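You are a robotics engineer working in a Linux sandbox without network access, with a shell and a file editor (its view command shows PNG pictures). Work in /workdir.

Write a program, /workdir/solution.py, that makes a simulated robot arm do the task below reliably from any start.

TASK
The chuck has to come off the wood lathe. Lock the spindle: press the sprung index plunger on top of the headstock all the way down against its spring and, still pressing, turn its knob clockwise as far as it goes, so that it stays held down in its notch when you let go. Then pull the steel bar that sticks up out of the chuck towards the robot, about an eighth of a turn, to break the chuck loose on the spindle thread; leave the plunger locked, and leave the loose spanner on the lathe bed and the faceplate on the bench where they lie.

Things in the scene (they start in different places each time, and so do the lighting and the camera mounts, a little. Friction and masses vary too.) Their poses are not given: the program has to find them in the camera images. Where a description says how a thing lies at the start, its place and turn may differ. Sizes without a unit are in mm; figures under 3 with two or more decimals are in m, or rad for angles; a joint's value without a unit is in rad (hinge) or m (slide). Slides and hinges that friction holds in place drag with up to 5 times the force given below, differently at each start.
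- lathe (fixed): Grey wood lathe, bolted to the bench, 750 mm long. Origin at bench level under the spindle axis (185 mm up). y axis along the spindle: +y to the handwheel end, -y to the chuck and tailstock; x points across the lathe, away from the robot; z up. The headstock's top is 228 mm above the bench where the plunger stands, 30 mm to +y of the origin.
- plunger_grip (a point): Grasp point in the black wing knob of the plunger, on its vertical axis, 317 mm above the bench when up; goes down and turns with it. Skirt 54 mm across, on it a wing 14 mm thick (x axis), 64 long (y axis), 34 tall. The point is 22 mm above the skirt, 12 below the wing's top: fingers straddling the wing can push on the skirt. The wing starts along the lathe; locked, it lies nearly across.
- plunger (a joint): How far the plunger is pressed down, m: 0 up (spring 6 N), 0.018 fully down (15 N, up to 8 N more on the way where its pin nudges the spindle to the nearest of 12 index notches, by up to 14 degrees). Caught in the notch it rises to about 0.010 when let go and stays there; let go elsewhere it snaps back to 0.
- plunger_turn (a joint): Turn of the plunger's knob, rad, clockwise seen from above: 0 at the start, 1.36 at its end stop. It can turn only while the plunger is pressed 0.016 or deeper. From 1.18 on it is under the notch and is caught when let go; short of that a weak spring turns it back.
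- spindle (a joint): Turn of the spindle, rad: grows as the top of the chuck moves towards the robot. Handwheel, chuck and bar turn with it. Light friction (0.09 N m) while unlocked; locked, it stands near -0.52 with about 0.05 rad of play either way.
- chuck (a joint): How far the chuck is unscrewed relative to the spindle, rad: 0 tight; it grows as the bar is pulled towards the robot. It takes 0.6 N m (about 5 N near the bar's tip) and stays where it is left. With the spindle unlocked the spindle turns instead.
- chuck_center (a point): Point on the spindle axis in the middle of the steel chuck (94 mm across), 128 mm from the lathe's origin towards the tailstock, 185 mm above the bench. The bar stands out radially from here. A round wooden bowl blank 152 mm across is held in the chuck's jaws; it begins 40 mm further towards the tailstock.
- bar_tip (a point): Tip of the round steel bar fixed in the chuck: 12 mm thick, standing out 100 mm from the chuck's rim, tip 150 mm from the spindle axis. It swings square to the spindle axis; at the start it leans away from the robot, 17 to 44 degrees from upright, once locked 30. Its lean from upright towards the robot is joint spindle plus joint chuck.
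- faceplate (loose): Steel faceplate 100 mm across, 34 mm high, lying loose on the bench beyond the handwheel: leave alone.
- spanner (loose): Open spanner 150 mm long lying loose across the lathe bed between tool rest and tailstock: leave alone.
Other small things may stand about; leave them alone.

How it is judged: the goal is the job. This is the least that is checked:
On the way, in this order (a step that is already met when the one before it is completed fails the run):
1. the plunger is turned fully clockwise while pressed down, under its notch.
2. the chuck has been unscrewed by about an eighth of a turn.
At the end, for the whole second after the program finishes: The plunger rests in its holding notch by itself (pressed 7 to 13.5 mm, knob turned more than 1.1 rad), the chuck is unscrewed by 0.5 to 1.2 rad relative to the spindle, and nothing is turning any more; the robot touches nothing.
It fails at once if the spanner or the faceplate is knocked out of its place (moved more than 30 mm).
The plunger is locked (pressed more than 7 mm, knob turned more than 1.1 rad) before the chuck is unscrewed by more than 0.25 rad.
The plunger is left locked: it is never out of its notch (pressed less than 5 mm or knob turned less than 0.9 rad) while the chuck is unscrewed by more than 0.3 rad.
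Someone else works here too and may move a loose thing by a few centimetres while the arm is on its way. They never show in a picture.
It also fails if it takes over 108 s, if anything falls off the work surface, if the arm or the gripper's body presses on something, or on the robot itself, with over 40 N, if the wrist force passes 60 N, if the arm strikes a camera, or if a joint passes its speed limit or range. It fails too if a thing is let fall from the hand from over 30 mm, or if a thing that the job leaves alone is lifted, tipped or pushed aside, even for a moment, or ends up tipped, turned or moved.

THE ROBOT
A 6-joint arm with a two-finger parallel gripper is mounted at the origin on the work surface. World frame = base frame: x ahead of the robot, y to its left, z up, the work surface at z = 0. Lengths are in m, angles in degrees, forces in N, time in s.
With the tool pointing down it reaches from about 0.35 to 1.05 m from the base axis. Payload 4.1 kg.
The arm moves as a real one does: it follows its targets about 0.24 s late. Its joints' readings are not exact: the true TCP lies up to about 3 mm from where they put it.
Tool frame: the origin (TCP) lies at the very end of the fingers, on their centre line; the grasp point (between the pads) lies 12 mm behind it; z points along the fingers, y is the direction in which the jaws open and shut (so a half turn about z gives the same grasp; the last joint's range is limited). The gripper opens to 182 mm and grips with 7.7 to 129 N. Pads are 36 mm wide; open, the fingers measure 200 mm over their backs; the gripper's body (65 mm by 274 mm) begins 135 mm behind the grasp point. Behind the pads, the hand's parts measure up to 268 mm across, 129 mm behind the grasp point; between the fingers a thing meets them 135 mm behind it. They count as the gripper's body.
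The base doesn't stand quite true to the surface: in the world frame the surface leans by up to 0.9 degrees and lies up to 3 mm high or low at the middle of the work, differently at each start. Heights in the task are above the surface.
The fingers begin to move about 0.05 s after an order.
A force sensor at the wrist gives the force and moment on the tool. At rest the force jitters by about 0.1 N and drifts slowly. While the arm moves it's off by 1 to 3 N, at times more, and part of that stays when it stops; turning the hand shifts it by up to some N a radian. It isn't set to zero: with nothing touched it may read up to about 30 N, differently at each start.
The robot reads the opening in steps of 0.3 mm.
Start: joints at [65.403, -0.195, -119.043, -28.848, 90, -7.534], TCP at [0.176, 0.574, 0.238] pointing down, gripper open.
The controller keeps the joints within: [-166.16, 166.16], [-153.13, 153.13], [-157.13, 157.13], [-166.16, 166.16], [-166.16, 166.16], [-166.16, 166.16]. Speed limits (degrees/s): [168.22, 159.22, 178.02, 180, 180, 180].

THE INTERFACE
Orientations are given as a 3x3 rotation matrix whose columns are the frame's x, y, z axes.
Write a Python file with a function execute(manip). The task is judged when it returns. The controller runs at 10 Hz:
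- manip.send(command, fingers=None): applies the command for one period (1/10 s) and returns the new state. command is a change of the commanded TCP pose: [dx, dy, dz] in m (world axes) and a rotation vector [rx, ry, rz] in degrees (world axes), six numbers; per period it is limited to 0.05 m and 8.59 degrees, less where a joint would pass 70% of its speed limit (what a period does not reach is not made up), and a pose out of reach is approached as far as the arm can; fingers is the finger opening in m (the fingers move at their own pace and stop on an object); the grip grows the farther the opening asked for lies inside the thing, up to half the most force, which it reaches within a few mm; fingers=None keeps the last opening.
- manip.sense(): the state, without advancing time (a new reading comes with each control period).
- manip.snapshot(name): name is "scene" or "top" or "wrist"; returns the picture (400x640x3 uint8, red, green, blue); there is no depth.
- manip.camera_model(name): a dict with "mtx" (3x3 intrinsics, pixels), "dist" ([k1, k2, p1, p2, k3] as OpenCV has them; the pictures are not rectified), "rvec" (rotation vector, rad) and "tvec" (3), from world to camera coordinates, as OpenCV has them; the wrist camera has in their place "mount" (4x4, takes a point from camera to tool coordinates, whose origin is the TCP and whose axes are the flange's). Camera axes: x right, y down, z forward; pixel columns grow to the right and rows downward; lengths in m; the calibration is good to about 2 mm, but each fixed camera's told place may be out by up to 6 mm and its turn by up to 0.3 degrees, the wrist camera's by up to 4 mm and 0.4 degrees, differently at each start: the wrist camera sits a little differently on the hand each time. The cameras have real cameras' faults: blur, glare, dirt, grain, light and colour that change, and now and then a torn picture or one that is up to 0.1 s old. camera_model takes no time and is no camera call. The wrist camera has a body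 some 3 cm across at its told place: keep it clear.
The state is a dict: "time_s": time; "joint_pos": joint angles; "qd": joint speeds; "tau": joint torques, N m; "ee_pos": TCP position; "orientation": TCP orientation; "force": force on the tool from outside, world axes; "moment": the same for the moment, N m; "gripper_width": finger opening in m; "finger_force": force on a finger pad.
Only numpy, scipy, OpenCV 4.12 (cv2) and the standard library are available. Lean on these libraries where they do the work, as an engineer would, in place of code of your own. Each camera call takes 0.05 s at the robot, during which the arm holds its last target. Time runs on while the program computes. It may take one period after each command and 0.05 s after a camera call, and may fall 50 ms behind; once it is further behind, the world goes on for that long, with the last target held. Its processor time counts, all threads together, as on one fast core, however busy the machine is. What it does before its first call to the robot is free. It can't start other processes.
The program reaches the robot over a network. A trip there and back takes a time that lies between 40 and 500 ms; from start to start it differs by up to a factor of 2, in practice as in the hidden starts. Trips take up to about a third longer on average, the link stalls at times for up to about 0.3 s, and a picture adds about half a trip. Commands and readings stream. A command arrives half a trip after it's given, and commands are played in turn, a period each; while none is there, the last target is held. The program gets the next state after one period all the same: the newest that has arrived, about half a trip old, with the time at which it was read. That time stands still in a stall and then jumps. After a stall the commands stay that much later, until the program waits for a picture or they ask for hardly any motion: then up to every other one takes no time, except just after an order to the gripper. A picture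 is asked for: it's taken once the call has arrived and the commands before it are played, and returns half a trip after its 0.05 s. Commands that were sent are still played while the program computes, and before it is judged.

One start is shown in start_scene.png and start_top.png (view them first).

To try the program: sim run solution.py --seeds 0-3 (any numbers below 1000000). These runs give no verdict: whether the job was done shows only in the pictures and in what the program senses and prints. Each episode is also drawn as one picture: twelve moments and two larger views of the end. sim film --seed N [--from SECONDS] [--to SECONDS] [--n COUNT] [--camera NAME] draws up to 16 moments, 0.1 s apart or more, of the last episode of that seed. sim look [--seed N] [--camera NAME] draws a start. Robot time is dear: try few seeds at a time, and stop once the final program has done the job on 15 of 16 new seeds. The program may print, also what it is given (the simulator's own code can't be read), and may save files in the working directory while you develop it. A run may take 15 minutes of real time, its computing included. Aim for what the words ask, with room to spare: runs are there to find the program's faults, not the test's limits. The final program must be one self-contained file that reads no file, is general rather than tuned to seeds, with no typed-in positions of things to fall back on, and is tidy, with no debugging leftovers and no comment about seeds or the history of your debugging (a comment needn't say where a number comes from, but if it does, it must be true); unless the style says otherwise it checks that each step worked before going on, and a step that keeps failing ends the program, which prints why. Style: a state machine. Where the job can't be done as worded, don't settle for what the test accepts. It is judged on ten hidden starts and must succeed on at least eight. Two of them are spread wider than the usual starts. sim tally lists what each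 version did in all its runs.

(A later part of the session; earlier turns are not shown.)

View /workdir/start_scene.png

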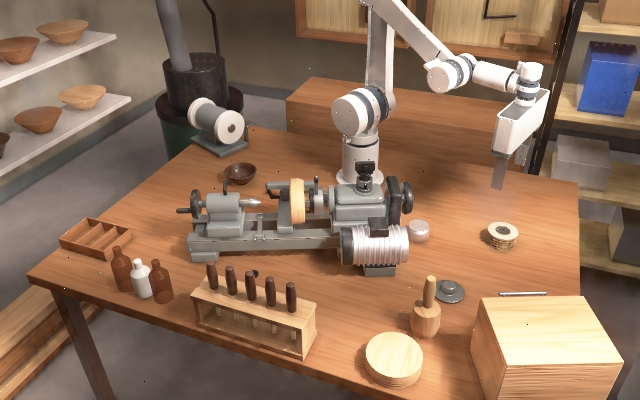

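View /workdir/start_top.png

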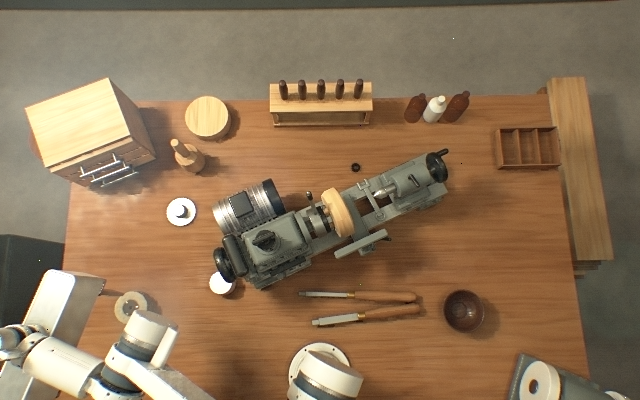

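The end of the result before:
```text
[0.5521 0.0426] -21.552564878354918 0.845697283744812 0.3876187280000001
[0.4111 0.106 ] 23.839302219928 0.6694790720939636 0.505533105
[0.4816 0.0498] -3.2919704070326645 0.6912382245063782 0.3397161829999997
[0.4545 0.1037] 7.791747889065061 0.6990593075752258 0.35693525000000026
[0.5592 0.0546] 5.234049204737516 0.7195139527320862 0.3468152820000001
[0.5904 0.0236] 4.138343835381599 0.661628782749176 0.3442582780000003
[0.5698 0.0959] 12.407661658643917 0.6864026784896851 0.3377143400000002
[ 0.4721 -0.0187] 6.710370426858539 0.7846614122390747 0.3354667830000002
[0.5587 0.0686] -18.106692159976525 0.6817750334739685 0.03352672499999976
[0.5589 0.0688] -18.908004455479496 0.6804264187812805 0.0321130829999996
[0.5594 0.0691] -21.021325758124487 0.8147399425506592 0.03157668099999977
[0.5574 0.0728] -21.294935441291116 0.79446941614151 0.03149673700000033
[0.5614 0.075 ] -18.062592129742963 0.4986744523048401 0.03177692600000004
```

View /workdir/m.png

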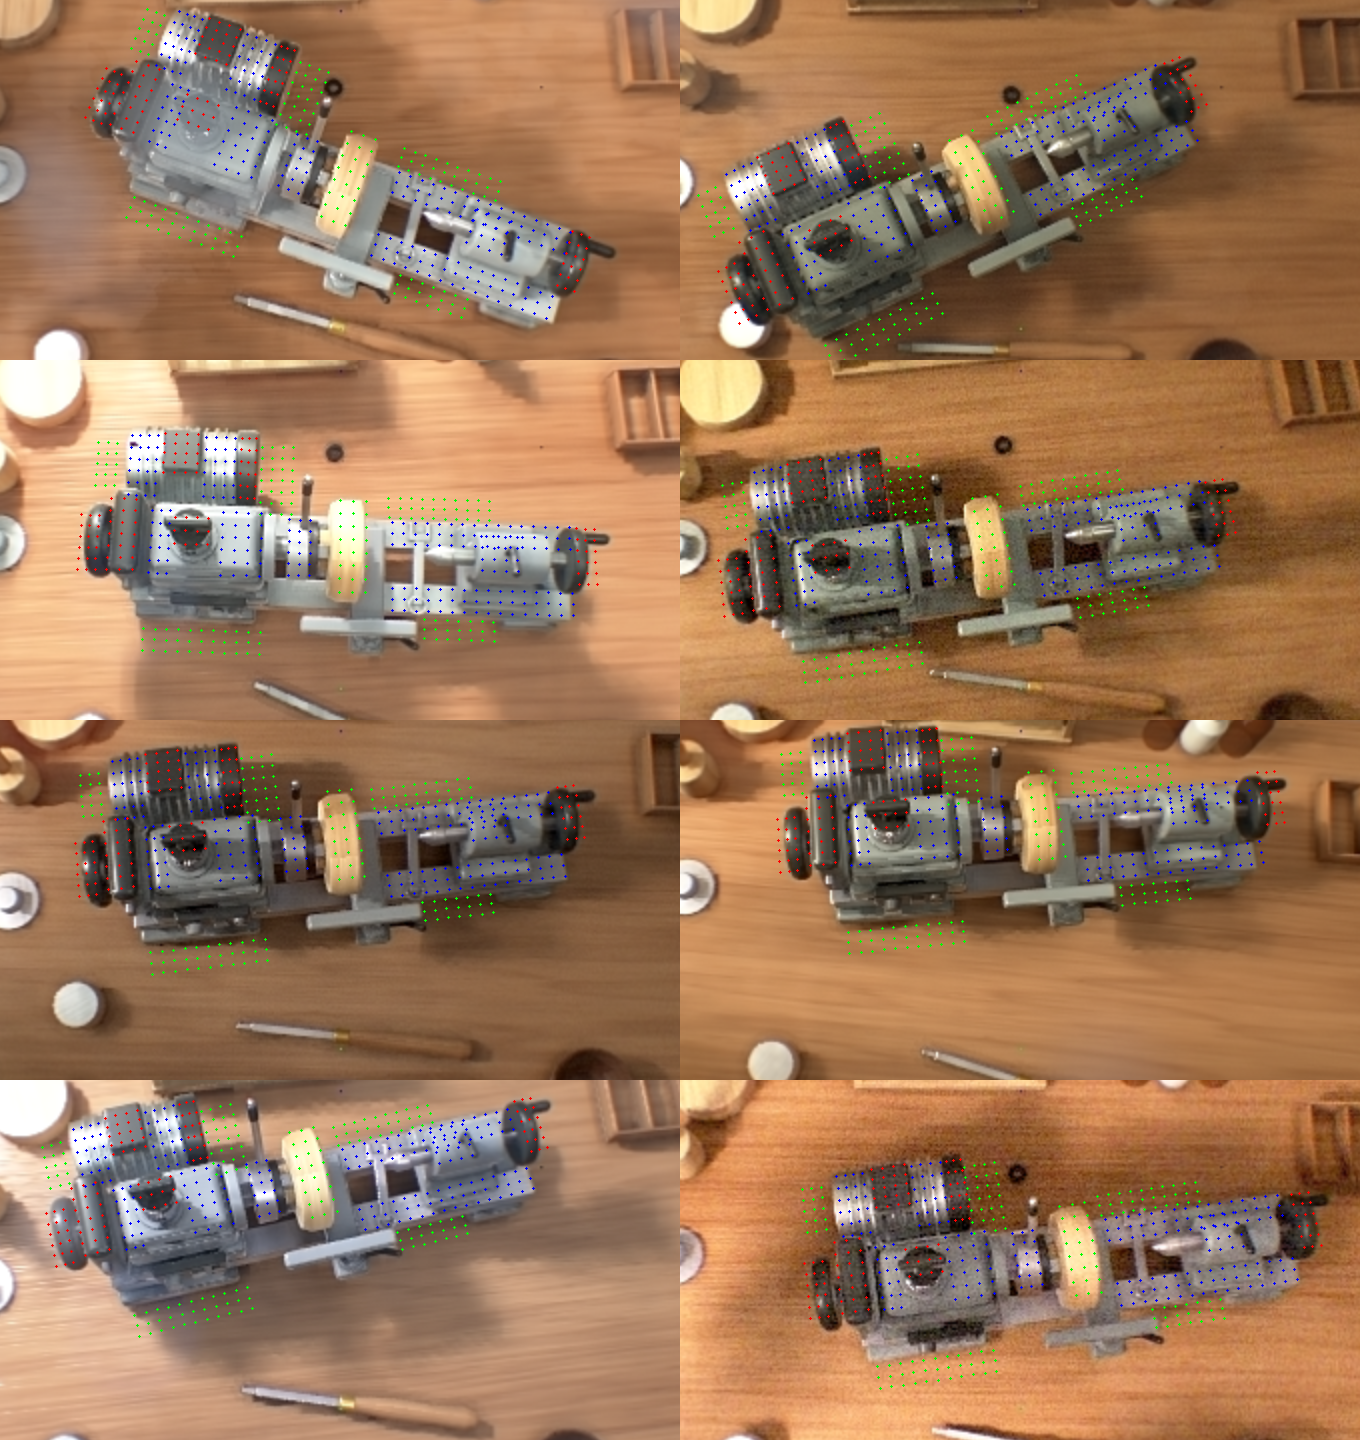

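```bash
cd /workdir; cat > probe2.py <<'E'
import pickle
exec(open('/workdir/vis.py').read())
Rot=Rotation
def down(yaw): return Rot.from_euler('z',yaw)*Rot.from_euler('x',np.pi)
class Arm:
    def __init__(s,m):
        s.m=m; s.s=m.sense(); s.p=np.array(s.s['ee_pos']); s.R=Rot.from_matrix(s.s['orientation']); s.log=[]; s.tag=''
    def step(s,p,R,f=None):
        s.s=s.m.send(np.r_[p-s.p,(R*s.R.inv()).as_rotvec(degrees=True)],f); s.p=np.array(p); s.R=R; s.log.append((s.tag,s.p,R.as_matrix(),s.s))
    def move(s,p,R,v=.25,w=60,f=None,stop=None):
        p0,R0=s.p.copy(),s.R; rv=(R*R0.inv()).as_rotvec()
        n=int(np.ceil((10 if stop else 15)*max(np.linalg.norm(p-p0)/v,np.degrees(np.linalg.norm(rv))/w,.3)))
        for i in range(1,n+1):
            u=i/n;u=u if stop else u*u*(3-2*u); s.step(p0+(p-p0)*u,Rot.from_rotvec(rv*u)*R0,f)
            if stop and stop(): return True
    def wait(s,n,f=None):
        for i in range(n): s.step(s.p,s.R,f)
V=[]
def execute(m):
    np.set_printoptions(precision=4,suppress=True)
    a=Arm(m)
    def look(n):
        im=m.snapshot(n); V.append((n,m.camera_model(n),im,a.s)); return View(im,V[-1][1],a.s)
    (x,y,psi),q=find_lathe(look('top')); print(x,y,np.degrees(psi),q)
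    L=Rot.from_euler('z',psi); k=np.array([x,y,0])+L.apply([0,.03,0])
    a.move(np.r_[a.p[:2],.42],a.R)
    a.move(k+[0,0,.42],down(psi))
    ks=[]
    for yaw in (-np.pi/2,np.pi/2):
        R=down(psi+yaw)
        if yaw>0: a.move(k+[0,0,.38],down(psi))
        a.move(k+[0,0,.365]-R.apply([.07,.0126,0]),R); a.wait(10)
        p,q=find_knob(look('wrist'),k,.025,psi+np.radians([-4,0,4])); print(p[:2],np.degrees(p[2]),q); ks.append(p)
    x,y,psi=np.mean(ks,0); k=np.array([x,y,0]); R=down(psi+np.pi/2); L=Rot.from_euler('z',psi)
    a.move(k+[0,0,.35],R,f=.03); a.wait(8); a.tag='desc'
    a.move(k+[0,0,.308],R,v=.05); a.wait(10); f0=a.s['force']; m0=a.s['moment']; a.tag='close'
    a.wait(15,f=.016); a.tag='press'
    a.move(k+[0,0,.268],R,v=.003,stop=lambda:a.s['force'][2]-f0[2]>23); a.wait(12); a.tag='turn'
    a.move(a.p,down(psi+np.pi/2-1.55),w=12,stop=lambda:abs(a.s['moment'][2]-m0[2])>.5 or np.linalg.norm(a.s['force']-f0)>45); a.wait(12); a.tag='rise'
    a.move(k+[0,0,.297],a.R,v=.006);a.wait(5,f=.03);a.tag='away'
    a.move(k+[0,0,.365],a.R,v=.1)
    a.move(k+[0,0,.365]-R.apply([.07,.0126,0]),R,f=.12); a.wait(10);look('wrist')
    c=k+L.apply([0,-.158,.185])
    def bar(th,r):
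        Q=L*Rot.from_euler('y',-th); return c+Q.apply([0,0,r]),Q*down(np.pi/2)
    a.move(*bar(-.52,.22),f=.06); a.wait(10);look('wrist');f0=a.s['force'];a.tag='bar'
    a.move(*bar(-.52,.12),v=.04,stop=lambda:np.linalg.norm(a.s['force']-f0)>8); a.wait(10);look('wrist');a.tag='barclose'
    a.wait(12,f=.015);a.tag='pull'
    for th in np.linspace(-.52,.3,60):
        a.step(*bar(th,.12))
        if np.linalg.norm(a.s['force']-f0)>40: break
    a.wait(10); a.tag='feel'; a.wait(10,f=.008);a.wait(10,f=.06);a.tag='out';a.move(*bar(th,.22));a.wait(8);look('wrist');look('top');look('scene')
    pickle.dump((a.log,V,k,psi),open('data/p2.pkl','wb'))
E
sim run probe2.py --seeds 1; cat > show.py <<'E'
import pickle,numpy as np,sys
from scipy.spatial.transform import Rotation as Rot
np.set_printoptions(precision=2,suppress=True,linewidth=200)
log,V,k,psi=pickle.load(open('data/p2.pkl','rb'))
L=Rot.from_euler('z',psi).inv()
f0=[l for l in log if l[0]=='desc'][-1][3]
for i,(tag,p,R,s) in enumerate(log):
    if tag in('','away','out') or i%2: continue
    e=lambda R:(L*Rot.from_matrix(R)*Rot.from_euler('x',180,degrees=True)).as_euler('zyx',degrees=True)[:2]
    print(tag,f"{s['time_s']:.1f}",L.apply(p-k)[2:]*1e3,L.apply(s['ee_pos']-k)*1e3,e(s['orientation']),L.apply(s['force']-f0['force']),f"{s['moment'][2]-f0['moment'][2]:.2f} {s['gripper_width']*1e3:.1f} {s['finger_force']:.1f}")
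E
python3 show.py
```

```text
seed 1: ran (68.38 s, 0.23 s of it while the program computed)
  peaks (forces smoothed over 0.04 s; joint_speed as a share of its limit): {'wrist_N': 58.97, 'joint_speed': 0.38}
  printed:
    0.47869335858498563 0.06740010518124848 -3.9821486752134065 0.7420884370803833
    [0.5014 0.0978] -4.746897366649575 0.7208401560783386
    [0.4939 0.0929] -4.664643444525833 0.7548847198486328
seed 1 drawn, picture: /workdir/pics/film_3_1.png
1 run
desc 17.3 [347.32] [ -0.38  -0.37 350.72] [90.   -0.01] [-0.19  0.31 -0.1 ] 0.02 29.9 0.0
desc 17.5 [340.52] [  0.01   0.14 350.83] [89.98 -0.03] [-0.04  0.31  0.01] 0.01 29.9 0.0
desc 17.6 [331.42] [  0.12   0.33 350.75] [89.99 -0.02] [-0.1   0.4  -0.14] 0.02 29.9 0.0
desc 17.9 [321.86] [  0.87   0.52 351.02] [90.   -0.12] [0.17 0.63 0.14] 0.02 29.9 0.0
desc 18.1 [313.68] [  3.76   0.87 351.11] [90.   -0.55] [0.25 0.82 1.38] 0.01 29.9 0.0
desc 18.3 [308.71] [  1.4    0.6  340.62] [90.   -0.18] [0.37 0.52 0.09] 0.01 29.9 0.0
desc 18.5 [308.] [  0.53   0.5  329.76] [90.   -0.05] [-0.15  0.2   0.34] 0.01 29.9 0.0
desc 18.6 [308.] [  0.27   0.47 321.48] [90.   -0.01] [0.1  0.13 0.29] -0.00 29.9 0.0
desc 18.9 [308.] [  0.11   0.45 313.12] [90.    0.01] [-0.07  0.18  0.35] 0.01 29.9 0.0
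desc 19.1 [308.] [  0.09   0.45 309.59] [90.    0.01] [-0.16 -0.02 -0.22] 0.00 29.9 0.0
desc 19.3 [308.] [  0.24   0.46 309.04] [90.   -0.02] [-0.1  -0.03  0.01] 0.01 29.9 0.0
close 19.5 [308.] [  0.22   0.46 308.86] [90.   -0.02] [ 0.05  0.18 -0.05] 0.01 29.9 0.0
close 19.6 [308.] [  0.19   0.46 308.78] [90.   -0.02] [-0.05 -0.1   0.09] -0.00 29.9 0.0
close 19.9 [308.] [  0.18   0.46 308.74] [90.   -0.01] [-0.03  0.08 -0.04] 0.01 29.9 0.0
close 20.0 [308.] [  0.17   0.46 308.73] [90.   -0.01] [-0.09  0.11 -0.11] 0.01 19.7 0.0
close 20.3 [308.] [  0.17   0.46 308.73] [90.   -0.01] [-0.18  0.04 -0.01] 0.01 16.0 0.0
close 20.5 [308.] [  0.17   0.46 308.73] [90.   -0.01] [-0.1  -0.01 -0.02] 0.01 16.0 0.0
close 20.6 [308.] [  0.17   0.46 308.73] [90.   -0.01] [-0.06  0.03 -0.12] 0.01 16.0 0.0
close 20.9 [308.] [  0.17   0.46 308.73] [90.   -0.01] [-0.09 -0.04 -0.08] 0.01 16.0 0.0
press 21.1 [307.4] [  0.17   0.46 308.73] [90.   -0.01] [-0.07  0.01  0.03] 0.01 16.0 0.0
press 21.3 [306.81] [  0.17   0.46 308.73] [90.   -0.01] [-0.02  0.01 -0.03] 0.01 16.0 0.0
press 21.4 [306.21] [  0.17   0.46 308.73] [90.   -0.01] [-0.1   0.03  0.03] 0.01 16.0 0.0
press 21.7 [305.61] [  0.17   0.46 308.73] [90.   -0.01] [-0.16 -0.03  0.1 ] 0.01 16.0 0.0
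press 21.8 [305.01] [  0.13   0.45 308.16] [90.   -0.04] [-0.22  0.38  0.19] 0.00 16.0 0.0
press 22.1 [304.42] [  0.12   0.45 307.12] [90.    0.02] [-0.01  0.12 -0.1 ] 0.01 16.0 0.0
press 22.3 [303.82] [  0.17   0.46 306.7 ] [90.   -0.01] [ 0.07  0.22 -0.  ] 0.01 16.0 0.0
press 22.5 [303.22] [  0.17   0.46 306.16] [90.   -0.01] [-0.25  0.25  0.25] 0.01 16.0 0.0
press 22.7 [302.63] [  0.17   0.46 305.57] [90.   -0.01] [-0.18  0.3   0.19] 0.02 16.0 0.0
press 22.9 [302.03] [  0.17   0.46 304.98] [90.   -0.01] [0.03 0.43 0.23] 0.01 16.0 0.0
press 23.1 [301.43] [  0.17   0.46 304.41] [90.   -0.01] [-0.29  0.65  0.27] 0.01 16.0 0.0
press 23.3 [300.84] [  0.17   0.46 303.81] [90.   -0.01] [0.04 0.56 0.19] 0.01 16.0 0.0
press 23.5 [300.24] [  0.17   0.46 303.21] [90.   -0.01] [-0.13  0.53  0.23] 0.00 16.0 0.0
press 23.7 [299.64] [  0.17   0.46 302.61] [90.   -0.01] [-0.11  0.3   0.19] 0.01 16.0 0.0
press 23.9 [299.04] [  0.17   0.46 302.02] [90.   -0.01] [-0.12  0.45  0.18] 0.01 16.0 0.0
press 24.1 [298.45] [  0.17   0.46 301.42] [90.   -0.01] [-0.09  0.45 -0.14] 0.01 16.0 0.0
press 24.2 [297.85] [  0.17   0.46 300.85] [90.   -0.01] [-0.08  0.38  0.29] 0.01 16.0 0.0
press 24.4 [297.25] [  0.17   0.46 300.25] [90.   -0.01] [-0.26  0.42  0.2 ] 0.02 16.0 0.0
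press 24.7 [296.66] [  0.17   0.46 299.58] [90.   -0.01] [-0.02  0.54 -0.08] 0.01 16.0 0.0
press 24.9 [296.06] [  0.17   0.46 299.03] [90.   -0.01] [-0.03  0.27  0.28] 0.01 16.0 0.0
press 25.1 [295.46] [  0.17   0.45 298.44] [90.   -0.01] [-0.09  0.45 -0.05] 0.00 16.0 0.0
press 25.2 [294.87] [  0.17   0.46 297.89] [90.   -0.01] [0.04 0.42 0.27] 0.00 16.0 0.0
press 25.5 [294.27] [  0.17   0.46 297.24] [90.   -0.01] [-0.06  0.37  0.12] 0.02 16.0 0.0
press 25.6 [293.67] [  0.17   0.46 296.74] [90.   -0.01] [ 0.11  0.36 -0.01] 0.00 16.0 0.0
press 25.8 [293.07] [  0.17   0.46 296.12] [90.   -0.01] [0.13 0.48 0.24] 0.01 16.0 0.0
press 26.1 [292.48] [  0.17   0.46 295.42] [90.   -0.01] [0.2  0.32 0.08] 0.01 16.0 0.0
press 26.3 [291.88] [  0.36   0.48 295.11] [90.   -0.05] [-1.56  0.07  3.59] 0.01 16.0 1.8
press 26.4 [291.28] [  0.38   0.48 294.73] [90.   -0.05] [-1.88 -0.19  4.26] 0.01 16.0 2.2
press 26.7 [290.69] [  0.3    0.47 293.82] [90.   -0.03] [-1.65 -0.04  5.  ] 0.01 16.0 2.4
press 26.9 [290.09] [  0.27   0.47 293.17] [90.   -0.03] [-1.59 -0.12  5.36] 0.01 16.0 2.6
press 27.1 [289.49] [  0.29   0.47 292.61] [90.   -0.03] [-1.81 -0.04  5.62] 0.01 16.0 2.7
press 27.3 [288.9] [  0.31   0.47 292.04] [90.   -0.04] [-1.99 -0.11  5.65] 0.01 16.0 2.9
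press 27.5 [288.3] [  0.32   0.47 291.47] [90.   -0.04] [-2.3  -0.12  5.87] 0.01 16.0 3.0
press 27.6 [287.7] [  0.34   0.48 290.98] [90.   -0.04] [-2.26 -0.07  6.12] 0.02 16.0 3.1
press 27.9 [287.1] [  0.36   0.48 290.35] [90.   -0.05] [-2.67  0.03  6.6 ] 0.01 16.0 3.3
press 28.1 [286.51] [  0.37   0.48 289.78] [90.   -0.05] [-2.56 -0.08  7.04] 0.01 16.0 3.4
press 28.3 [285.91] [  0.39   0.48 289.18] [90.   -0.05] [-2.66 -0.34  7.19] 0.01 16.0 3.6
press 28.5 [285.31] [  0.4    0.49 288.62] [90.   -0.06] [-2.67 -0.32  7.66] 0.01 16.0 3.7
press 28.7 [284.72] [  0.42   0.49 288.08] [90.   -0.06] [-3.12 -0.39  7.65] 0.01 16.0 3.8
press 28.9 [284.12] [  0.43   0.48 287.53] [90.   -0.06] [-3.22 -0.25  8.1 ] 0.02 16.0 4.0
press 29.1 [283.52] [  0.45   0.49 286.97] [90.   -0.07] [-3.31 -0.12  8.13] 0.01 16.0 4.1
press 29.3 [282.93] [  0.47   0.49 286.37] [90.   -0.07] [-3.55 -0.19  8.52] 0.01 16.0 4.3
press 29.4 [282.33] [  0.48   0.49 285.86] [90.   -0.07] [-3.76 -0.21  8.9 ] 0.01 16.0 4.4
press 29.6 [281.73] [  0.5    0.49 285.29] [90.   -0.07] [-3.91 -0.28  9.25] 0.02 16.0 4.5
press 29.9 [281.13] [  0.51   0.49 284.7 ] [90.   -0.08] [-4.   -0.33  9.71] 0.01 16.0 4.7
press 30.1 [280.54] [  0.53   0.49 284.11] [90.   -0.08] [-4.4  -0.47  9.99] 0.01 16.0 4.8
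press 30.3 [279.94] [  0.55   0.5  283.54] [90.   -0.08] [-4.48 -0.28 10.16] 0.01 16.0 5.0
press 30.5 [279.34] [  0.56   0.5  283.  ] [90.   -0.09] [-4.59 -0.18 10.31] 0.02 16.0 5.1
press 30.7 [278.75] [  0.58   0.5  282.41] [90.   -0.09] [-4.81 -0.1  10.68] 0.02 16.0 5.3
press 30.9 [278.15] [  0.6    0.5  281.81] [90.   -0.09] [-4.94 -0.27 11.03] 0.01 16.0 5.4
press 31.1 [277.55] [  0.63   0.51 281.32] [90.  -0.1] [-5.35 -0.51 11.7 ] 0.01 16.0 5.8
press 31.2 [276.96] [  0.66   0.51 280.82] [90.   -0.11] [-5.66 -0.44 12.16] 0.02 16.0 5.9
press 31.5 [276.36] [  0.62   0.51 280.12] [90.  -0.1] [-5.58 -0.66 11.72] 0.01 16.0 5.7
press 31.7 [275.76] [  0.63   0.51 279.51] [90.  -0.1] [-5.64 -0.72 11.66] 0.02 16.0 5.8
press 31.9 [275.16] [  0.68   0.51 278.99] [90.   -0.11] [-6.14 -0.66 12.63] 0.02 16.0 6.1
press 32.1 [274.57] [  0.7    0.51 278.43] [90.   -0.11] [-6.13 -0.66 12.72] 0.02 16.0 6.2
press 32.3 [273.97] [  0.71   0.51 277.86] [90.   -0.12] [-6.47 -0.83 13.15] 0.03 16.0 6.4
press 32.5 [273.37] [  0.73   0.51 277.32] [90.   -0.12] [-6.65 -0.62 13.48] 0.02 16.0 6.5
press 32.7 [272.78] [  0.98   0.54 277.1 ] [90.   -0.16] [-8.59 -1.25 17.87] 0.02 16.0 8.7
press 32.9 [272.18] [  1.32   0.58 277.11] [90.   -0.23] [-11.08  -1.65  22.7 ] 0.03 16.0 11.0
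press 33.1 [271.88] [  1.71   0.62 277.12] [90.   -0.31] [-13.88  -2.06  28.18] 0.03 16.0 13.7
press 33.3 [271.88] [  2.08   0.66 277.13] [90.   -0.37] [-16.12  -2.67  33.06] 0.03 16.3 16.1
press 33.5 [271.88] [  2.45   0.7  277.14] [90.   -0.45] [-18.75  -3.2   37.84] 0.04 16.3 18.4
press 33.7 [271.88] [  2.74   0.73 277.15] [90.  -0.5] [-20.72  -3.44  41.52] 0.04 16.3 20.2
press 33.9 [271.88] [  2.83   0.74 277.15] [90.   -0.52] [-21.13  -3.44  42.3 ] 0.04 16.3 20.6
press 34.1 [271.88] [  2.84   0.74 277.16] [90.   -0.53] [-21.18  -3.55  42.58] 0.04 16.3 20.6
turn 34.3 [271.88] [  2.85   0.74 277.16] [90.   -0.53] [-21.28  -3.56  42.45] 0.03 16.3 20.6
turn 34.5 [271.88] [  2.84   0.74 277.15] [90.   -0.53] [-21.32  -3.72  42.55] 0.04 16.3 20.6
turn 34.7 [271.88] [  2.85   0.74 277.16] [90.   -0.53] [-21.1   -3.63  42.61] 0.04 16.3 20.6
turn 34.9 [271.88] [  2.85   0.74 277.16] [89.71 -0.53] [-21.05  -3.76  42.27] 0.05 16.3 20.6
turn 35.0 [271.88] [  2.85   0.73 277.16] [89.13 -0.53] [-21.22  -4.12  42.71] 0.06 16.3 20.6
turn 35.3 [271.88] [  2.85   0.73 277.16] [88.87 -0.53] [-21.1   -3.82  42.62] 0.06 16.3 20.6
turn 35.5 [271.88] [  2.85   0.73 277.16] [88.83 -0.53] [-21.2   -3.84  42.75] 0.06 16.3 20.6
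rise 35.7 [271.95] [  2.85   0.73 277.16] [88.82 -0.53] [-21.16  -3.76  42.84] 0.06 16.3 20.6
rise 35.9 [272.17] [  2.85   0.73 277.15] [88.82 -0.53] [-21.18  -3.84  42.77] 0.06 16.3 20.6
rise 36.1 [272.52] [  2.85   0.73 277.16] [88.82 -0.53] [-21.26  -3.79  42.69] 0.06 16.3 20.6
rise 36.3 [272.99] [  2.85   0.73 277.16] [88.82 -0.53] [-21.22  -3.84  42.68] 0.05 16.3 20.6
rise 36.5 [273.58] [  2.85   0.73 277.15] [88.82 -0.53] [-21.28  -3.87  42.84] 0.06 16.3 20.6
rise 36.7 [274.27] [  2.84   0.73 277.15] [88.82 -0.53] [-21.24  -3.85  42.77] 0.06 16.3 20.6
rise 36.9 [275.05] [  2.85   0.73 277.15] [88.82 -0.53] [-21.09  -3.87  42.79] 0.06 16.3 20.6
rise 37.0 [275.92] [  2.85   0.73 277.15] [88.82 -0.53] [-21.23  -3.91  42.75] 0.06 16.3 20.6
rise 37.3 [276.86] [  2.85   0.73 277.16] [88.82 -0.53] [-21.33  -3.81  42.75] 0.05 16.3 20.6
rise 37.5 [277.87] [  2.85   0.73 277.15] [88.82 -0.53] [-21.21  -3.89  42.81] 0.05 16.3 20.6
rise 37.7 [278.93] [  2.85   0.73 277.15] [88.82 -0.53] [-21.36  -3.84  42.79] 0.05 16.3 20.6
rise 37.9 [280.04] [  2.54   0.7  277.  ] [88.82 -0.47] [-20.88  -3.59  50.61] 0.06 16.3 24.6
rise 38.1 [281.18] [  2.22   0.67 276.94] [88.82 -0.4 ] [-19.3   -3.06  50.05] 0.05 16.3 24.5
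rise 38.3 [282.36] [  1.7    0.62 276.9 ] [88.82 -0.26] [-15.41  -2.52  44.21] 0.05 16.3 21.7
rise 38.5 [283.54] [  1.26   0.57 276.88] [88.82 -0.15] [-12.71  -1.97  38.4 ] 0.04 16.3 18.9
rise 38.7 [284.74] [  0.75   0.52 276.86] [88.82 -0.03] [-8.97 -1.24 30.65] 0.03 16.0 15.1
rise 38.9 [285.93] [ -0.16   0.42 276.83] [88.82  0.11] [-2.51 -0.27 18.37] 0.03 16.0 9.0
rise 39.0 [287.11] [ -0.45   0.37 277.1 ] [88.82  0.18] [ 1.42  0.1  13.02] 0.03 16.0 6.5
rise 39.3 [288.27] [ -0.44   0.37 278.28] [88.82  0.19] [ 1.44  0.37 12.8 ] 0.04 16.0 6.2
rise 39.4 [289.4] [ -0.46   0.37 279.3 ] [88.82  0.19] [ 1.75  0.15 11.77] 0.03 16.0 5.8
rise 39.6 [290.49] [ -0.46   0.37 280.42] [88.82  0.2 ] [ 2.25  0.12 11.81] 0.04 16.0 5.8
rise 39.9 [291.52] [ -0.46   0.37 281.61] [88.82  0.2 ] [ 2.33  0.12 10.73] 0.04 16.0 5.4
rise 40.1 [292.5] [ -0.46   0.37 282.74] [88.82  0.21] [ 2.9  -0.05 10.18] 0.04 16.0 5.1
rise 40.3 [293.41] [ -0.47   0.36 283.85] [88.82  0.21] [3.22 0.11 9.73] 0.03 16.0 4.8
rise 40.5 [294.23] [ -0.47   0.36 284.8 ] [88.82  0.22] [3.47 0.16 9.34] 0.03 16.0 4.6
rise 40.7 [294.97] [ -0.48   0.36 285.75] [88.82  0.22] [ 3.86 -0.01  8.84] 0.03 16.0 4.4
rise 40.8 [295.61] [ -0.49   0.35 286.55] [88.82  0.23] [4.19 0.24 8.44] 0.03 16.0 4.2
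rise 41.1 [296.14] [ -0.5    0.35 287.49] [88.82  0.23] [4.65 0.11 8.07] 0.04 16.0 3.9
rise 41.3 [296.55] [ -0.51   0.34 288.22] [88.82  0.24] [ 4.77 -0.16  7.74] 0.03 16.0 3.7
rise 41.5 [296.83] [ -0.52   0.34 288.92] [88.82  0.24] [ 4.45 -0.17  7.78] 0.03 16.0 3.6
rise 41.7 [296.98] [ -0.54   0.34 289.49] [88.82  0.25] [4.63 0.12 7.04] 0.04 16.0 3.4
rise 41.9 [297.] [ -0.56   0.34 289.96] [88.82  0.25] [ 4.87 -0.35  7.  ] 0.03 16.0 3.3
rise 42.1 [297.] [ -0.57   0.34 290.3 ] [88.82  0.26] [ 4.9  -0.    6.81] 0.03 16.0 3.2
rise 42.3 [297.] [ -0.58   0.34 290.54] [88.82  0.26] [ 4.96 -0.03  6.79] 0.03 16.0 3.2
bar 48.7 [369.24] [ 109.48 -157.48  376.65] [89.96 29.78] [0.13 0.42 0.16] 0.02 59.8 0.0
bar 48.9 [362.57] [ 109.48 -157.49  376.65] [89.96 29.78] [0.22 0.53 0.19] 0.02 59.8 0.0
bar 49.1 [355.89] [ 109.48 -157.49  376.65] [89.96 29.78] [0.25 0.48 0.25] 0.03 59.8 0.0
bar 49.3 [349.22] [ 108.82 -157.46  374.33] [89.97 29.89] [ 0.83 -0.16  0.59] 0.03 59.8 0.0
bar 49.5 [342.54] [ 103.99 -157.57  365.79] [89.96 30.01] [-0.04  0.06 -0.01] 0.05 59.8 0.0
bar 49.7 [335.87] [ 100.27 -157.8   360.66] [89.87 29.82] [ 0.15 -0.32  0.  ] 0.04 59.8 0.0
bar 49.9 [329.19] [  96.24 -157.84  353.71] [89.97 29.8 ] [0.02 0.09 0.45] 0.04 59.8 0.0
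bar 50.1 [322.52] [  92.62 -157.7   347.26] [89.94 29.79] [0.45 0.35 0.08] 0.03 59.8 0.0
bar 50.3 [315.84] [  88.68 -157.57  340.31] [89.96 29.79] [-0.3   0.15 -0.12] 0.04 59.8 0.0
bar 50.5 [309.16] [  85.03 -157.47  333.9 ] [89.96 29.78] [0.24 0.08 0.62] 0.03 59.8 0.0
bar 50.7 [302.49] [  81.22 -157.35  327.23] [89.93 29.78] [ 0.14  0.29 -0.05] 0.04 59.8 0.0
bar 50.9 [295.81] [  77.66 -157.75  321.08] [90.   29.79] [0.23 0.49 0.43] 0.03 59.8 0.0
bar 51.1 [289.14] [  73.99 -157.65  314.56] [89.95 29.78] [ 0.16  0.42 -0.09] 0.03 59.8 0.0
bar 51.3 [289.14] [  70.2  -157.53  307.98] [89.96 29.78] [-0.19  0.76 -0.16] 0.03 59.8 0.0
bar 51.5 [289.14] [  66.4  -157.41  301.34] [89.91 29.78] [ 0.4  -0.12  0.32] 0.03 59.8 0.0
bar 51.7 [289.14] [  62.89 -157.44  295.23] [89.95 29.78] [ 0.37  0.4  -0.45] 0.02 59.8 0.0
bar 51.9 [289.14] [  60.02 -157.69  290.68] [89.95 29.82] [-0.11  0.18  0.1 ] 0.03 59.8 0.0
bar 52.1 [289.14] [  59.98 -157.73  290.11] [90.   29.77] [ 0.02  0.06 -0.12] 0.03 59.8 0.0
barclose 53.1 [289.14] [  59.78 -157.71  289.88] [90.   29.79] [0.03 0.04 0.01] 0.03 59.8 0.0
barclose 53.3 [289.14] [  59.78 -157.71  289.88] [90.   29.79] [-0.05  0.19  0.12] 0.04 59.8 0.0
barclose 53.5 [289.14] [  59.78 -157.71  289.88] [90.   29.79] [ 0.01  0.15 -0.06] 0.03 50.0 0.0
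barclose 53.7 [289.14] [  59.78 -157.7   289.88] [90.   29.79] [-0.04  0.11  0.09] 0.03 17.0 0.0
barclose 53.9 [289.14] [  59.78 -157.71  289.88] [90.   29.79] [-0.11  0.23  0.2 ] 0.03 15.0 0.0
barclose 54.1 [289.14] [  59.78 -157.7   289.88] [90.   29.79] [0.05 0.05 0.05] 0.03 15.0 0.0
pull 54.3 [289.96] [  59.78 -157.71  289.88] [90.   29.79] [0.05 0.12 0.1 ] 0.03 15.0 0.0
pull 54.5 [291.53] [  59.78 -157.7   289.88] [90.   29.79] [0.03 0.2  0.04] 0.03 15.0 0.0
pull 54.7 [293.03] [  59.78 -157.71  289.88] [90.   29.79] [-0.02  0.21  0.06] 0.03 15.0 0.0
pull 54.9 [294.44] [  59.95 -157.73  289.9 ] [90.   29.59] [ 0.41  0.07 -0.1 ] 0.04 15.0 0.0
pull 55.1 [295.76] [  57.24 -158.24  291.2 ] [89.87 28.4 ] [ 1.4   2.61 -2.6 ] -0.27 15.0 1.6
pull 55.3 [297.] [  54.29 -158.56  292.99] [89.94 26.86] [ 2.07 -0.16 -1.97] 0.08 15.0 1.2
pull 55.5 [298.16] [  51.32 -158.46  294.5 ] [89.97 25.21] [ 2.12 -1.96 -1.67] 0.25 15.0 1.2
pull 55.7 [299.22] [  48.54 -157.95  295.82] [89.96 23.67] [ 2.74 -1.96 -0.79] 0.25 15.0 1.3
pull 55.9 [300.2] [  45.74 -157.69  296.98] [89.96 22.21] [ 2.47 -1.65 -0.13] 0.22 15.0 1.3
pull 56.1 [301.09] [  42.39 -157.54  298.29] [89.97 20.48] [ 3.07 -1.54  0.7 ] 0.17 15.0 1.3
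pull 56.3 [301.89] [  39.66 -157.51  299.29] [89.97 19.09] [ 3.45 -1.57  0.91] 0.15 15.0 1.3
pull 56.5 [302.6] [  36.02 -157.39  300.37] [89.97 17.31] [ 3.29 -1.18  1.05] 0.08 15.0 1.3
pull 56.7 [303.22] [  32.84 -157.39  301.35] [89.97 15.71] [ 3.23 -0.09  1.51] 0.05 15.0 1.3
pull 56.9 [303.75] [  29.94 -157.37  302.01] [89.98 14.33] [3.11 0.4  2.48] 0.02 15.0 1.3
pull 57.1 [304.18] [  26.45 -157.38  302.88] [89.98 12.6 ] [3.18 0.81 2.29] -0.01 15.0 1.3
pull 57.3 [304.52] [  23.11 -157.43  303.49] [89.98 11.02] [3.48 1.11 1.65] -0.02 15.0 1.3
pull 57.5 [304.77] [  19.6  -157.44  304.19] [89.99  9.29] [2.8  1.4  2.51] -0.02 15.0 1.3
pull 57.7 [304.93] [  16.25 -157.5   304.62] [89.99  7.71] [3.26 1.49 2.38] -0.02 15.0 1.3
pull 57.9 [305.] [  13.14 -157.5   305.08] [89.99  6.17] [2.59 1.82 2.63] -0.00 15.0 1.3
pull 58.1 [304.97] [   9.78 -157.56  305.35] [89.99  4.58] [2.55 0.64 2.64] -0.01 15.0 1.2
pull 58.3 [304.85] [   6.91 -157.56  305.61] [89.99  3.18] [2.59 1.53 2.28] 0.00 15.0 1.3
pull 58.5 [304.64] [   3.14 -157.6   305.73] [89.99  1.4 ] [2.13 0.96 2.49] 0.01 15.0 1.2
pull 58.7 [304.33] [  -0.21 -157.61  305.77] [90.  -0.2] [2.95 0.33 2.65] 0.00 15.0 1.2
pull 58.9 [303.94] [  -3.53 -157.62  305.71] [90.   -1.79] [2.61 0.93 2.68] 0.01 15.0 1.2
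pull 59.1 [303.45] [  -6.89 -157.61  305.54] [90.   -3.38] [ 2.08 -0.03  2.59] 0.01 15.0 1.2
pull 59.3 [302.87] [ -10.19 -157.61  305.32] [90.   -4.98] [2.22 0.25 3.  ] 0.01 15.0 1.2
pull 59.5 [302.2] [ -13.54 -157.6   304.94] [90.01 -6.56] [2.29 0.02 3.  ] -0.00 15.0 1.2
pull 59.7 [301.43] [ -16.41 -157.59  304.6 ] [90.01 -7.96] [2.14 0.6  3.04] 0.00 15.0 1.2
pull 59.9 [300.58] [ -20.14 -157.57  304.  ] [90.01 -9.75] [ 2.04 -0.02  2.73] -0.00 15.0 1.2
pull 60.1 [299.64] [ -23.53 -157.56  303.39] [ 90.01 -11.41] [1.39 0.04 2.96] -0.00 15.0 1.2
pull 60.3 [299.64] [ -26.67 -157.55  302.69] [ 90.02 -12.93] [ 1.97 -0.07  3.15] -0.01 15.0 1.2
pull 60.5 [299.64] [ -29.89 -157.54  301.92] [ 90.02 -14.53] [ 1.4  -0.31  3.17] 0.00 15.0 1.2
pull 60.7 [299.64] [ -33.15 -157.53  300.97] [ 90.02 -16.11] [1.27 0.41 3.36] -0.01 15.0 1.2
pull 60.9 [299.64] [ -35.24 -157.54  300.21] [ 90.01 -16.97] [1.28 0.7  1.99] 0.02 15.0 1.1
pull 61.1 [299.64] [ -35.25 -157.54  300.19] [ 90.02 -17.12] [1.12 0.64 1.95] 0.03 15.0 1.0
feel 61.3 [299.64] [ -35.28 -157.54  300.21] [ 90.03 -17.17] [1.65 0.29 1.48] 0.00 15.0 1.1
feel 61.5 [299.64] [ -35.34 -157.54  300.22] [ 90.03 -17.18] [1.79 0.12 0.91] 0.00 15.0 1.1
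feel 61.7 [299.64] [ -35.33 -157.54  300.27] [ 90.02 -17.19] [-3.28  0.85  2.76] 0.07 11.9 8.4
feel 61.9 [299.64] [ -35.34 -157.53  300.28] [ 90.03 -17.19] [-0.62  0.63  1.67] 0.05 11.2 64.4
feel 62.1 [299.64] [ -35.34 -157.53  300.28] [ 90.03 -17.19] [-0.69  0.66  1.61] 0.05 11.2 64.4
feel 62.3 [299.64] [ -35.34 -157.54  300.29] [ 90.03 -17.19] [-0.64  0.58  1.64] 0.04 11.2 64.4
feel 62.5 [299.64] [ -35.34 -157.53  300.29] [ 90.03 -17.19] [-0.73  0.5   1.59] 0.04 11.2 64.4
feel 62.7 [299.64] [ -35.34 -157.54  300.28] [ 90.02 -17.19] [-0.29 -0.08  0.52] 0.00 13.9 0.0
feel 62.9 [299.64] [ -35.34 -157.54  300.28] [ 90.03 -17.19] [-0.38  0.1   0.33] 0.01 55.1 0.0
feel 63.1 [299.64] [ -35.34 -157.54  300.27] [ 90.02 -17.19] [-0.31 -0.02  0.33] 0.00 59.8 0.0
```

View /workdir/pics/film_3_1.png

```bash
cd /workdir; python3 -c "
import pickle,cv2,numpy as np
log,V,k,psi=pickle.load(open('data/p2.pkl','rb'))
im=[d[2][:290,:,::-1] for d in V[1:7]]
cv2.imwrite('m.png',np.vstack([np.hstack(im[i:i+2]) for i in range(0,6,2)]))
np.set_printoptions(precision=2,suppress=True,linewidth=200)
for i,(t,p,R,s) in enumerate(log):
  if 32<s['time_s']<44.5 and i%3==0: print(t,round(s['time_s'],1),round(p[2]*1e3,1),round(s['ee_pos'][2]*1e3,1),s['joint_pos'],s['tau'],s['force'])
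"
```

View /workdir/m.png

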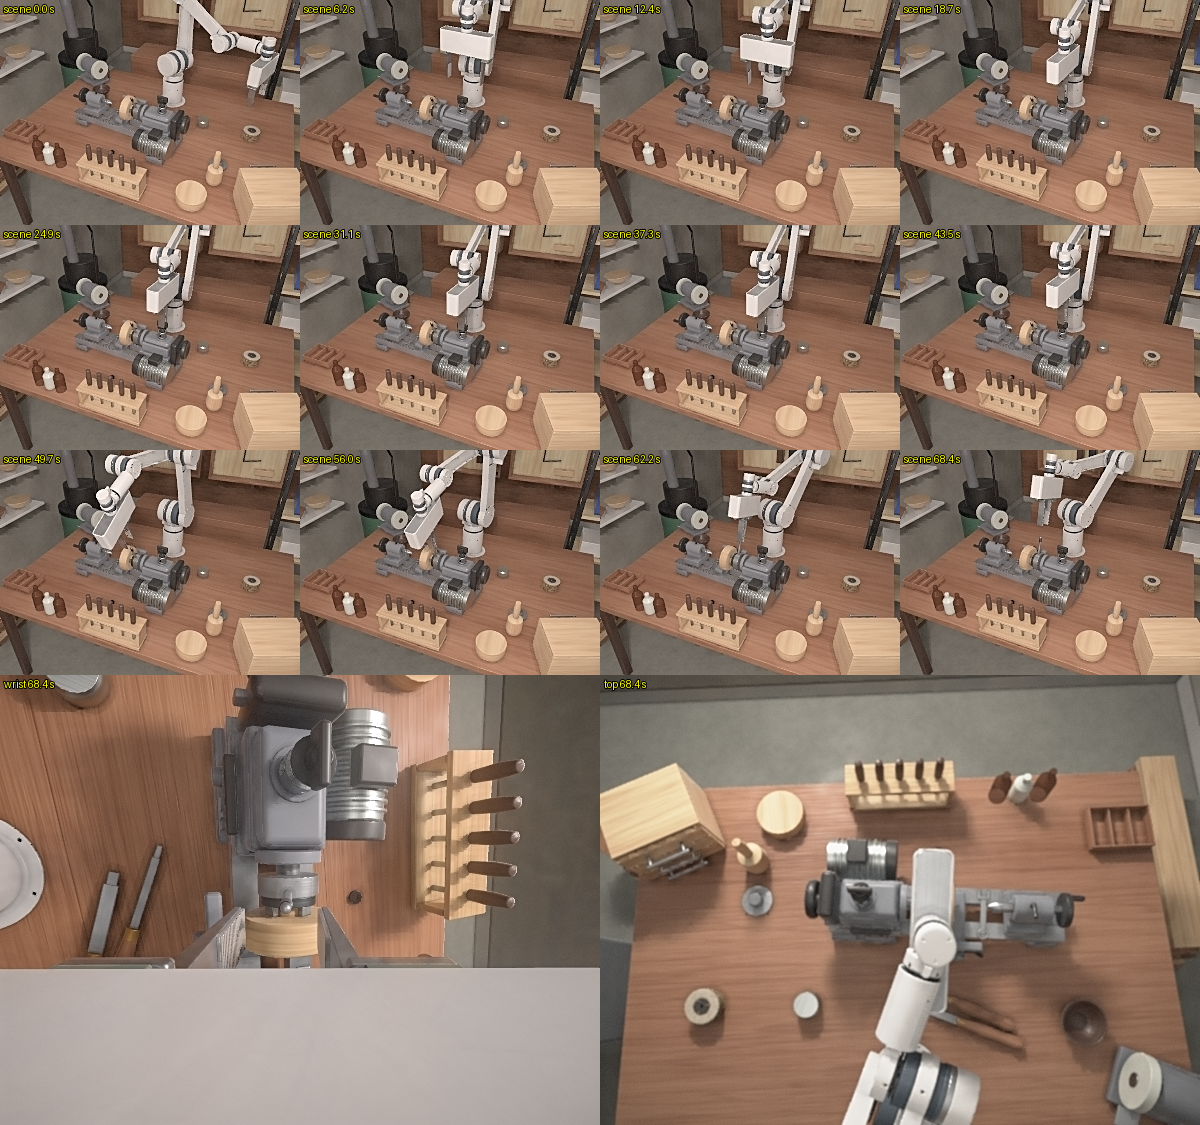

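```text
press 32.2 274.3 278.1 [   1.91  -15.71 -126.29  -20.7    90.08  -83.38] [ 30.96  13.47   6.89 -11.52   1.59   1.18] [-5.01 -7.12 10.  ]
press 32.5 273.4 277.3 [   1.91  -15.67 -126.38  -20.84   90.08  -83.38] [ 30.95  13.64   6.71 -11.5    1.59   1.21] [-5.36 -7.1  10.46]
press 32.8 272.5 277.1 [   1.91  -15.64 -126.43  -21.     90.08  -83.38] [ 30.97  16.57   4.31 -11.11   1.62   1.17] [-8.82 -7.58 17.5 ]
press 33.1 271.9 277.1 [   1.91  -15.62 -126.48  -21.17   90.08  -83.38] [ 30.99  20.     1.62 -10.69   1.58   1.18] [-12.68  -7.94  25.16]
press 33.4 271.9 277.1 [   1.91  -15.6  -126.52  -21.34   90.08  -83.38] [ 30.97  23.36  -1.02 -10.23   1.62   1.17] [-16.37  -8.48  32.43]
press 33.7 271.9 277.1 [   1.91  -15.59 -126.56  -21.49   90.08  -83.38] [30.99 26.4  -3.09 -9.91  1.66  1.19] [-19.62  -8.75  38.5 ]
press 34.0 271.9 277.2 [   1.91  -15.58 -126.57  -21.52   90.07  -83.38] [30.95 26.95 -3.36 -9.85  1.58  1.2 ] [-20.16  -8.92  39.48]
turn 34.3 271.9 277.2 [   1.91  -15.58 -126.57  -21.53   90.07  -83.38] [30.97 26.99 -3.41 -9.81  1.6   1.16] [-20.18  -8.83  39.43]
turn 34.6 271.9 277.2 [   1.91  -15.58 -126.57  -21.53   90.07  -83.38] [30.94 26.95 -3.38 -9.86  1.59  1.16] [-20.24  -8.84  39.57]
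turn 34.9 271.9 277.2 [   1.91  -15.58 -126.57  -21.53   90.07  -83.09] [30.99 26.9  -3.44 -9.86  1.64  1.28] [-19.97  -9.05  39.25]
turn 35.2 271.9 277.2 [   1.91  -15.58 -126.57  -21.53   90.07  -82.3 ] [31.   26.87 -3.48 -9.9   1.63  1.19] [-19.96  -9.17  39.69]
turn 35.5 271.9 277.2 [   1.91  -15.58 -126.57  -21.53   90.07  -82.21] [30.92 26.9  -3.52 -9.89  1.62  1.24] [-20.13  -9.11  39.73]
rise 35.8 272.0 277.2 [   1.91  -15.58 -126.57  -21.53   90.07  -82.2 ] [30.94 26.88 -3.48 -9.93  1.62  1.22] [-20.02  -9.16  39.7 ]
rise 36.1 272.5 277.2 [   1.91  -15.58 -126.57  -21.53   90.07  -82.2 ] [31.03 26.86 -3.5  -9.92  1.6   1.2 ] [-20.18  -9.06  39.67]
rise 36.4 273.3 277.2 [   1.91  -15.58 -126.57  -21.53   90.07  -82.2 ] [30.96 26.09 -2.87 -9.58  1.61  1.22] [-20.32  -9.25  39.71]
rise 36.7 274.3 277.1 [   1.91  -15.58 -126.57  -21.53   90.07  -82.2 ] [31.   23.42 -0.55 -8.4   1.62  1.2 ] [-20.17  -9.13  39.75]
rise 37.0 275.5 277.2 [   1.91  -15.58 -126.57  -21.53   90.07  -82.2 ] [30.98 19.    3.41 -6.27  1.6   1.23] [-20.03  -9.07  39.82]
rise 37.3 276.9 277.2 [   1.91  -15.58 -126.57  -21.53   90.07  -82.2 ] [30.95 13.16  8.74 -3.35  1.61  1.2 ] [-20.25  -9.08  39.73]
rise 37.5 278.4 277.2 [   1.91  -15.58 -126.57  -21.53   90.07  -82.2 ] [30.95  5.96 15.36  0.24  1.61  1.22] [-20.14  -9.15  39.78]
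rise 37.9 280.0 277.0 [   1.91  -15.59 -126.57  -21.46   90.07  -82.2 ] [30.98 -2.66 23.5   2.9   1.59  1.22] [-19.79  -8.89  47.59]
rise 38.2 281.8 276.9 [   1.91  -15.59 -126.5   -21.26   90.08  -82.2 ] [ 30.96 -11.95  27.54   3.2    1.6    1.25] [-16.68  -8.36  44.6 ]
rise 38.5 283.5 276.9 [   1.91  -15.58 -126.4   -20.98   90.08  -82.2 ] [ 31.   -21.89  31.11   2.85   1.61   1.23] [-11.51  -7.95  35.38]
rise 38.8 285.3 276.8 [   1.91  -15.62 -126.32  -20.67   90.08  -82.2 ] [ 30.95 -25.6   37.23   2.15   1.58   1.2 ] [-4.07 -7.08 20.75]
rise 39.0 287.1 277.1 [   1.91  -15.65 -126.23  -20.41   90.08  -82.2 ] [ 30.98 -32.07  40.56   2.3    1.59   1.21] [ 2.74 -7.05 10.  ]
rise 39.4 288.8 278.9 [   1.91  -15.74 -126.03  -20.11   90.08  -82.2 ] [ 31.   -31.77  40.63   2.23   1.61   1.25] [ 3.13 -7.06  9.31]
rise 39.6 290.5 280.4 [   1.91  -15.82 -125.86  -19.85   90.08  -82.2 ] [ 31.   -32.11  40.88   2.23   1.59   1.25] [ 3.57 -7.09  8.79]
rise 39.9 292.0 282.1 [   1.91  -15.91 -125.68  -19.57   90.08  -82.2 ] [ 30.96 -32.5   41.18   2.3    1.58   1.21] [ 3.99 -7.39  7.61]
rise 40.3 293.4 283.8 [   1.91  -16.   -125.49  -19.28   90.08  -82.2 ] [ 30.99 -32.8   41.4    2.25   1.6    1.23] [ 4.54 -7.18  6.71]
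rise 40.6 294.6 285.3 [   1.91  -16.07 -125.33  -19.05   90.08  -82.2 ] [ 30.98 -33.16  41.74   2.26   1.61   1.23] [ 4.97 -7.27  6.  ]
rise 40.8 295.6 286.5 [   1.91  -16.13 -125.19  -18.83   90.08  -82.2 ] [ 30.97 -33.4   41.95   2.25   1.6    1.26] [ 5.51 -7.13  5.42]
rise 41.2 296.4 287.9 [   1.91  -16.2  -125.03  -18.61   90.08  -82.2 ] [ 31.   -33.7   42.24   2.25   1.62   1.21] [ 6.15 -7.59  4.69]
rise 41.5 296.8 288.9 [   1.91  -16.25 -124.92  -18.44   90.08  -82.2 ] [ 30.96 -33.91  42.44   2.22   1.6    1.2 ] [ 5.74 -7.56  4.76]
rise 41.8 297.0 289.7 [   1.91  -16.29 -124.83  -18.3    90.08  -82.2 ] [ 30.95 -34.07  42.66   2.16   1.59   1.2 ] [ 6.1  -7.61  4.07]
rise 42.1 297.0 290.3 [   1.91  -16.31 -124.76  -18.2    90.08  -82.2 ] [ 30.95 -34.16  42.78   2.09   1.58   1.21] [ 6.2  -7.43  3.79]
away 42.4 298.6 290.6 [   1.91  -16.33 -124.73  -18.14   90.08  -82.2 ] [ 30.98 -34.15  42.89   1.81   1.62   1.23] [ 3.82 -6.63  4.15]
away 42.7 317.4 290.3 [   1.91  -16.33 -124.73  -18.07   90.08  -82.2 ] [ 31.01 -34.48  43.34   0.89   1.59   1.23] [ 2.39 -6.68  3.72]
away 42.9 344.6 290.3 [   1.91  -16.33 -124.73  -18.07   90.08  -82.2 ] [ 30.93 -36.42  45.25   1.56   1.57   1.26] [ 2.33 -6.95  3.76]
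away 43.2 363.4 297.8 [   1.91  -16.72 -123.77  -16.43   90.08  -82.2 ] [ 31.05 -46.52  58.12  -1.     1.65   1.22] [ 0.86 -6.4  -4.4 ]
away 43.6 365.0 330.2 [   1.91  -17.97 -120.45  -12.48   90.08  -82.2 ] [ 31.09 -35.83  52.72  -0.28   1.55   1.31] [ 0.56 -6.76 -2.55]
away 43.9 365.0 354.6 [   1.91  -18.64 -117.6    -9.04   90.08  -82.2 ] [ 31.14 -35.12  50.    -0.44   1.58   1.34] [ 1.15 -6.87 -2.71]
away 44.2 365.0 365.2 [   1.72  -19.22 -116.53   -7.36   90.08  -82.93] [-60.84 -54.08  32.79  -0.91   1.55  -1.38] [ 1.07 -4.81 -3.37]
away 44.5 365.0 372.6 [  -3.28  -21.72 -117.41   -6.33   90.08  -88.55] [-29.64 -27.75  13.79  -0.8    1.55  -1.21] [ 1.22 -7.58 -2.55]
```

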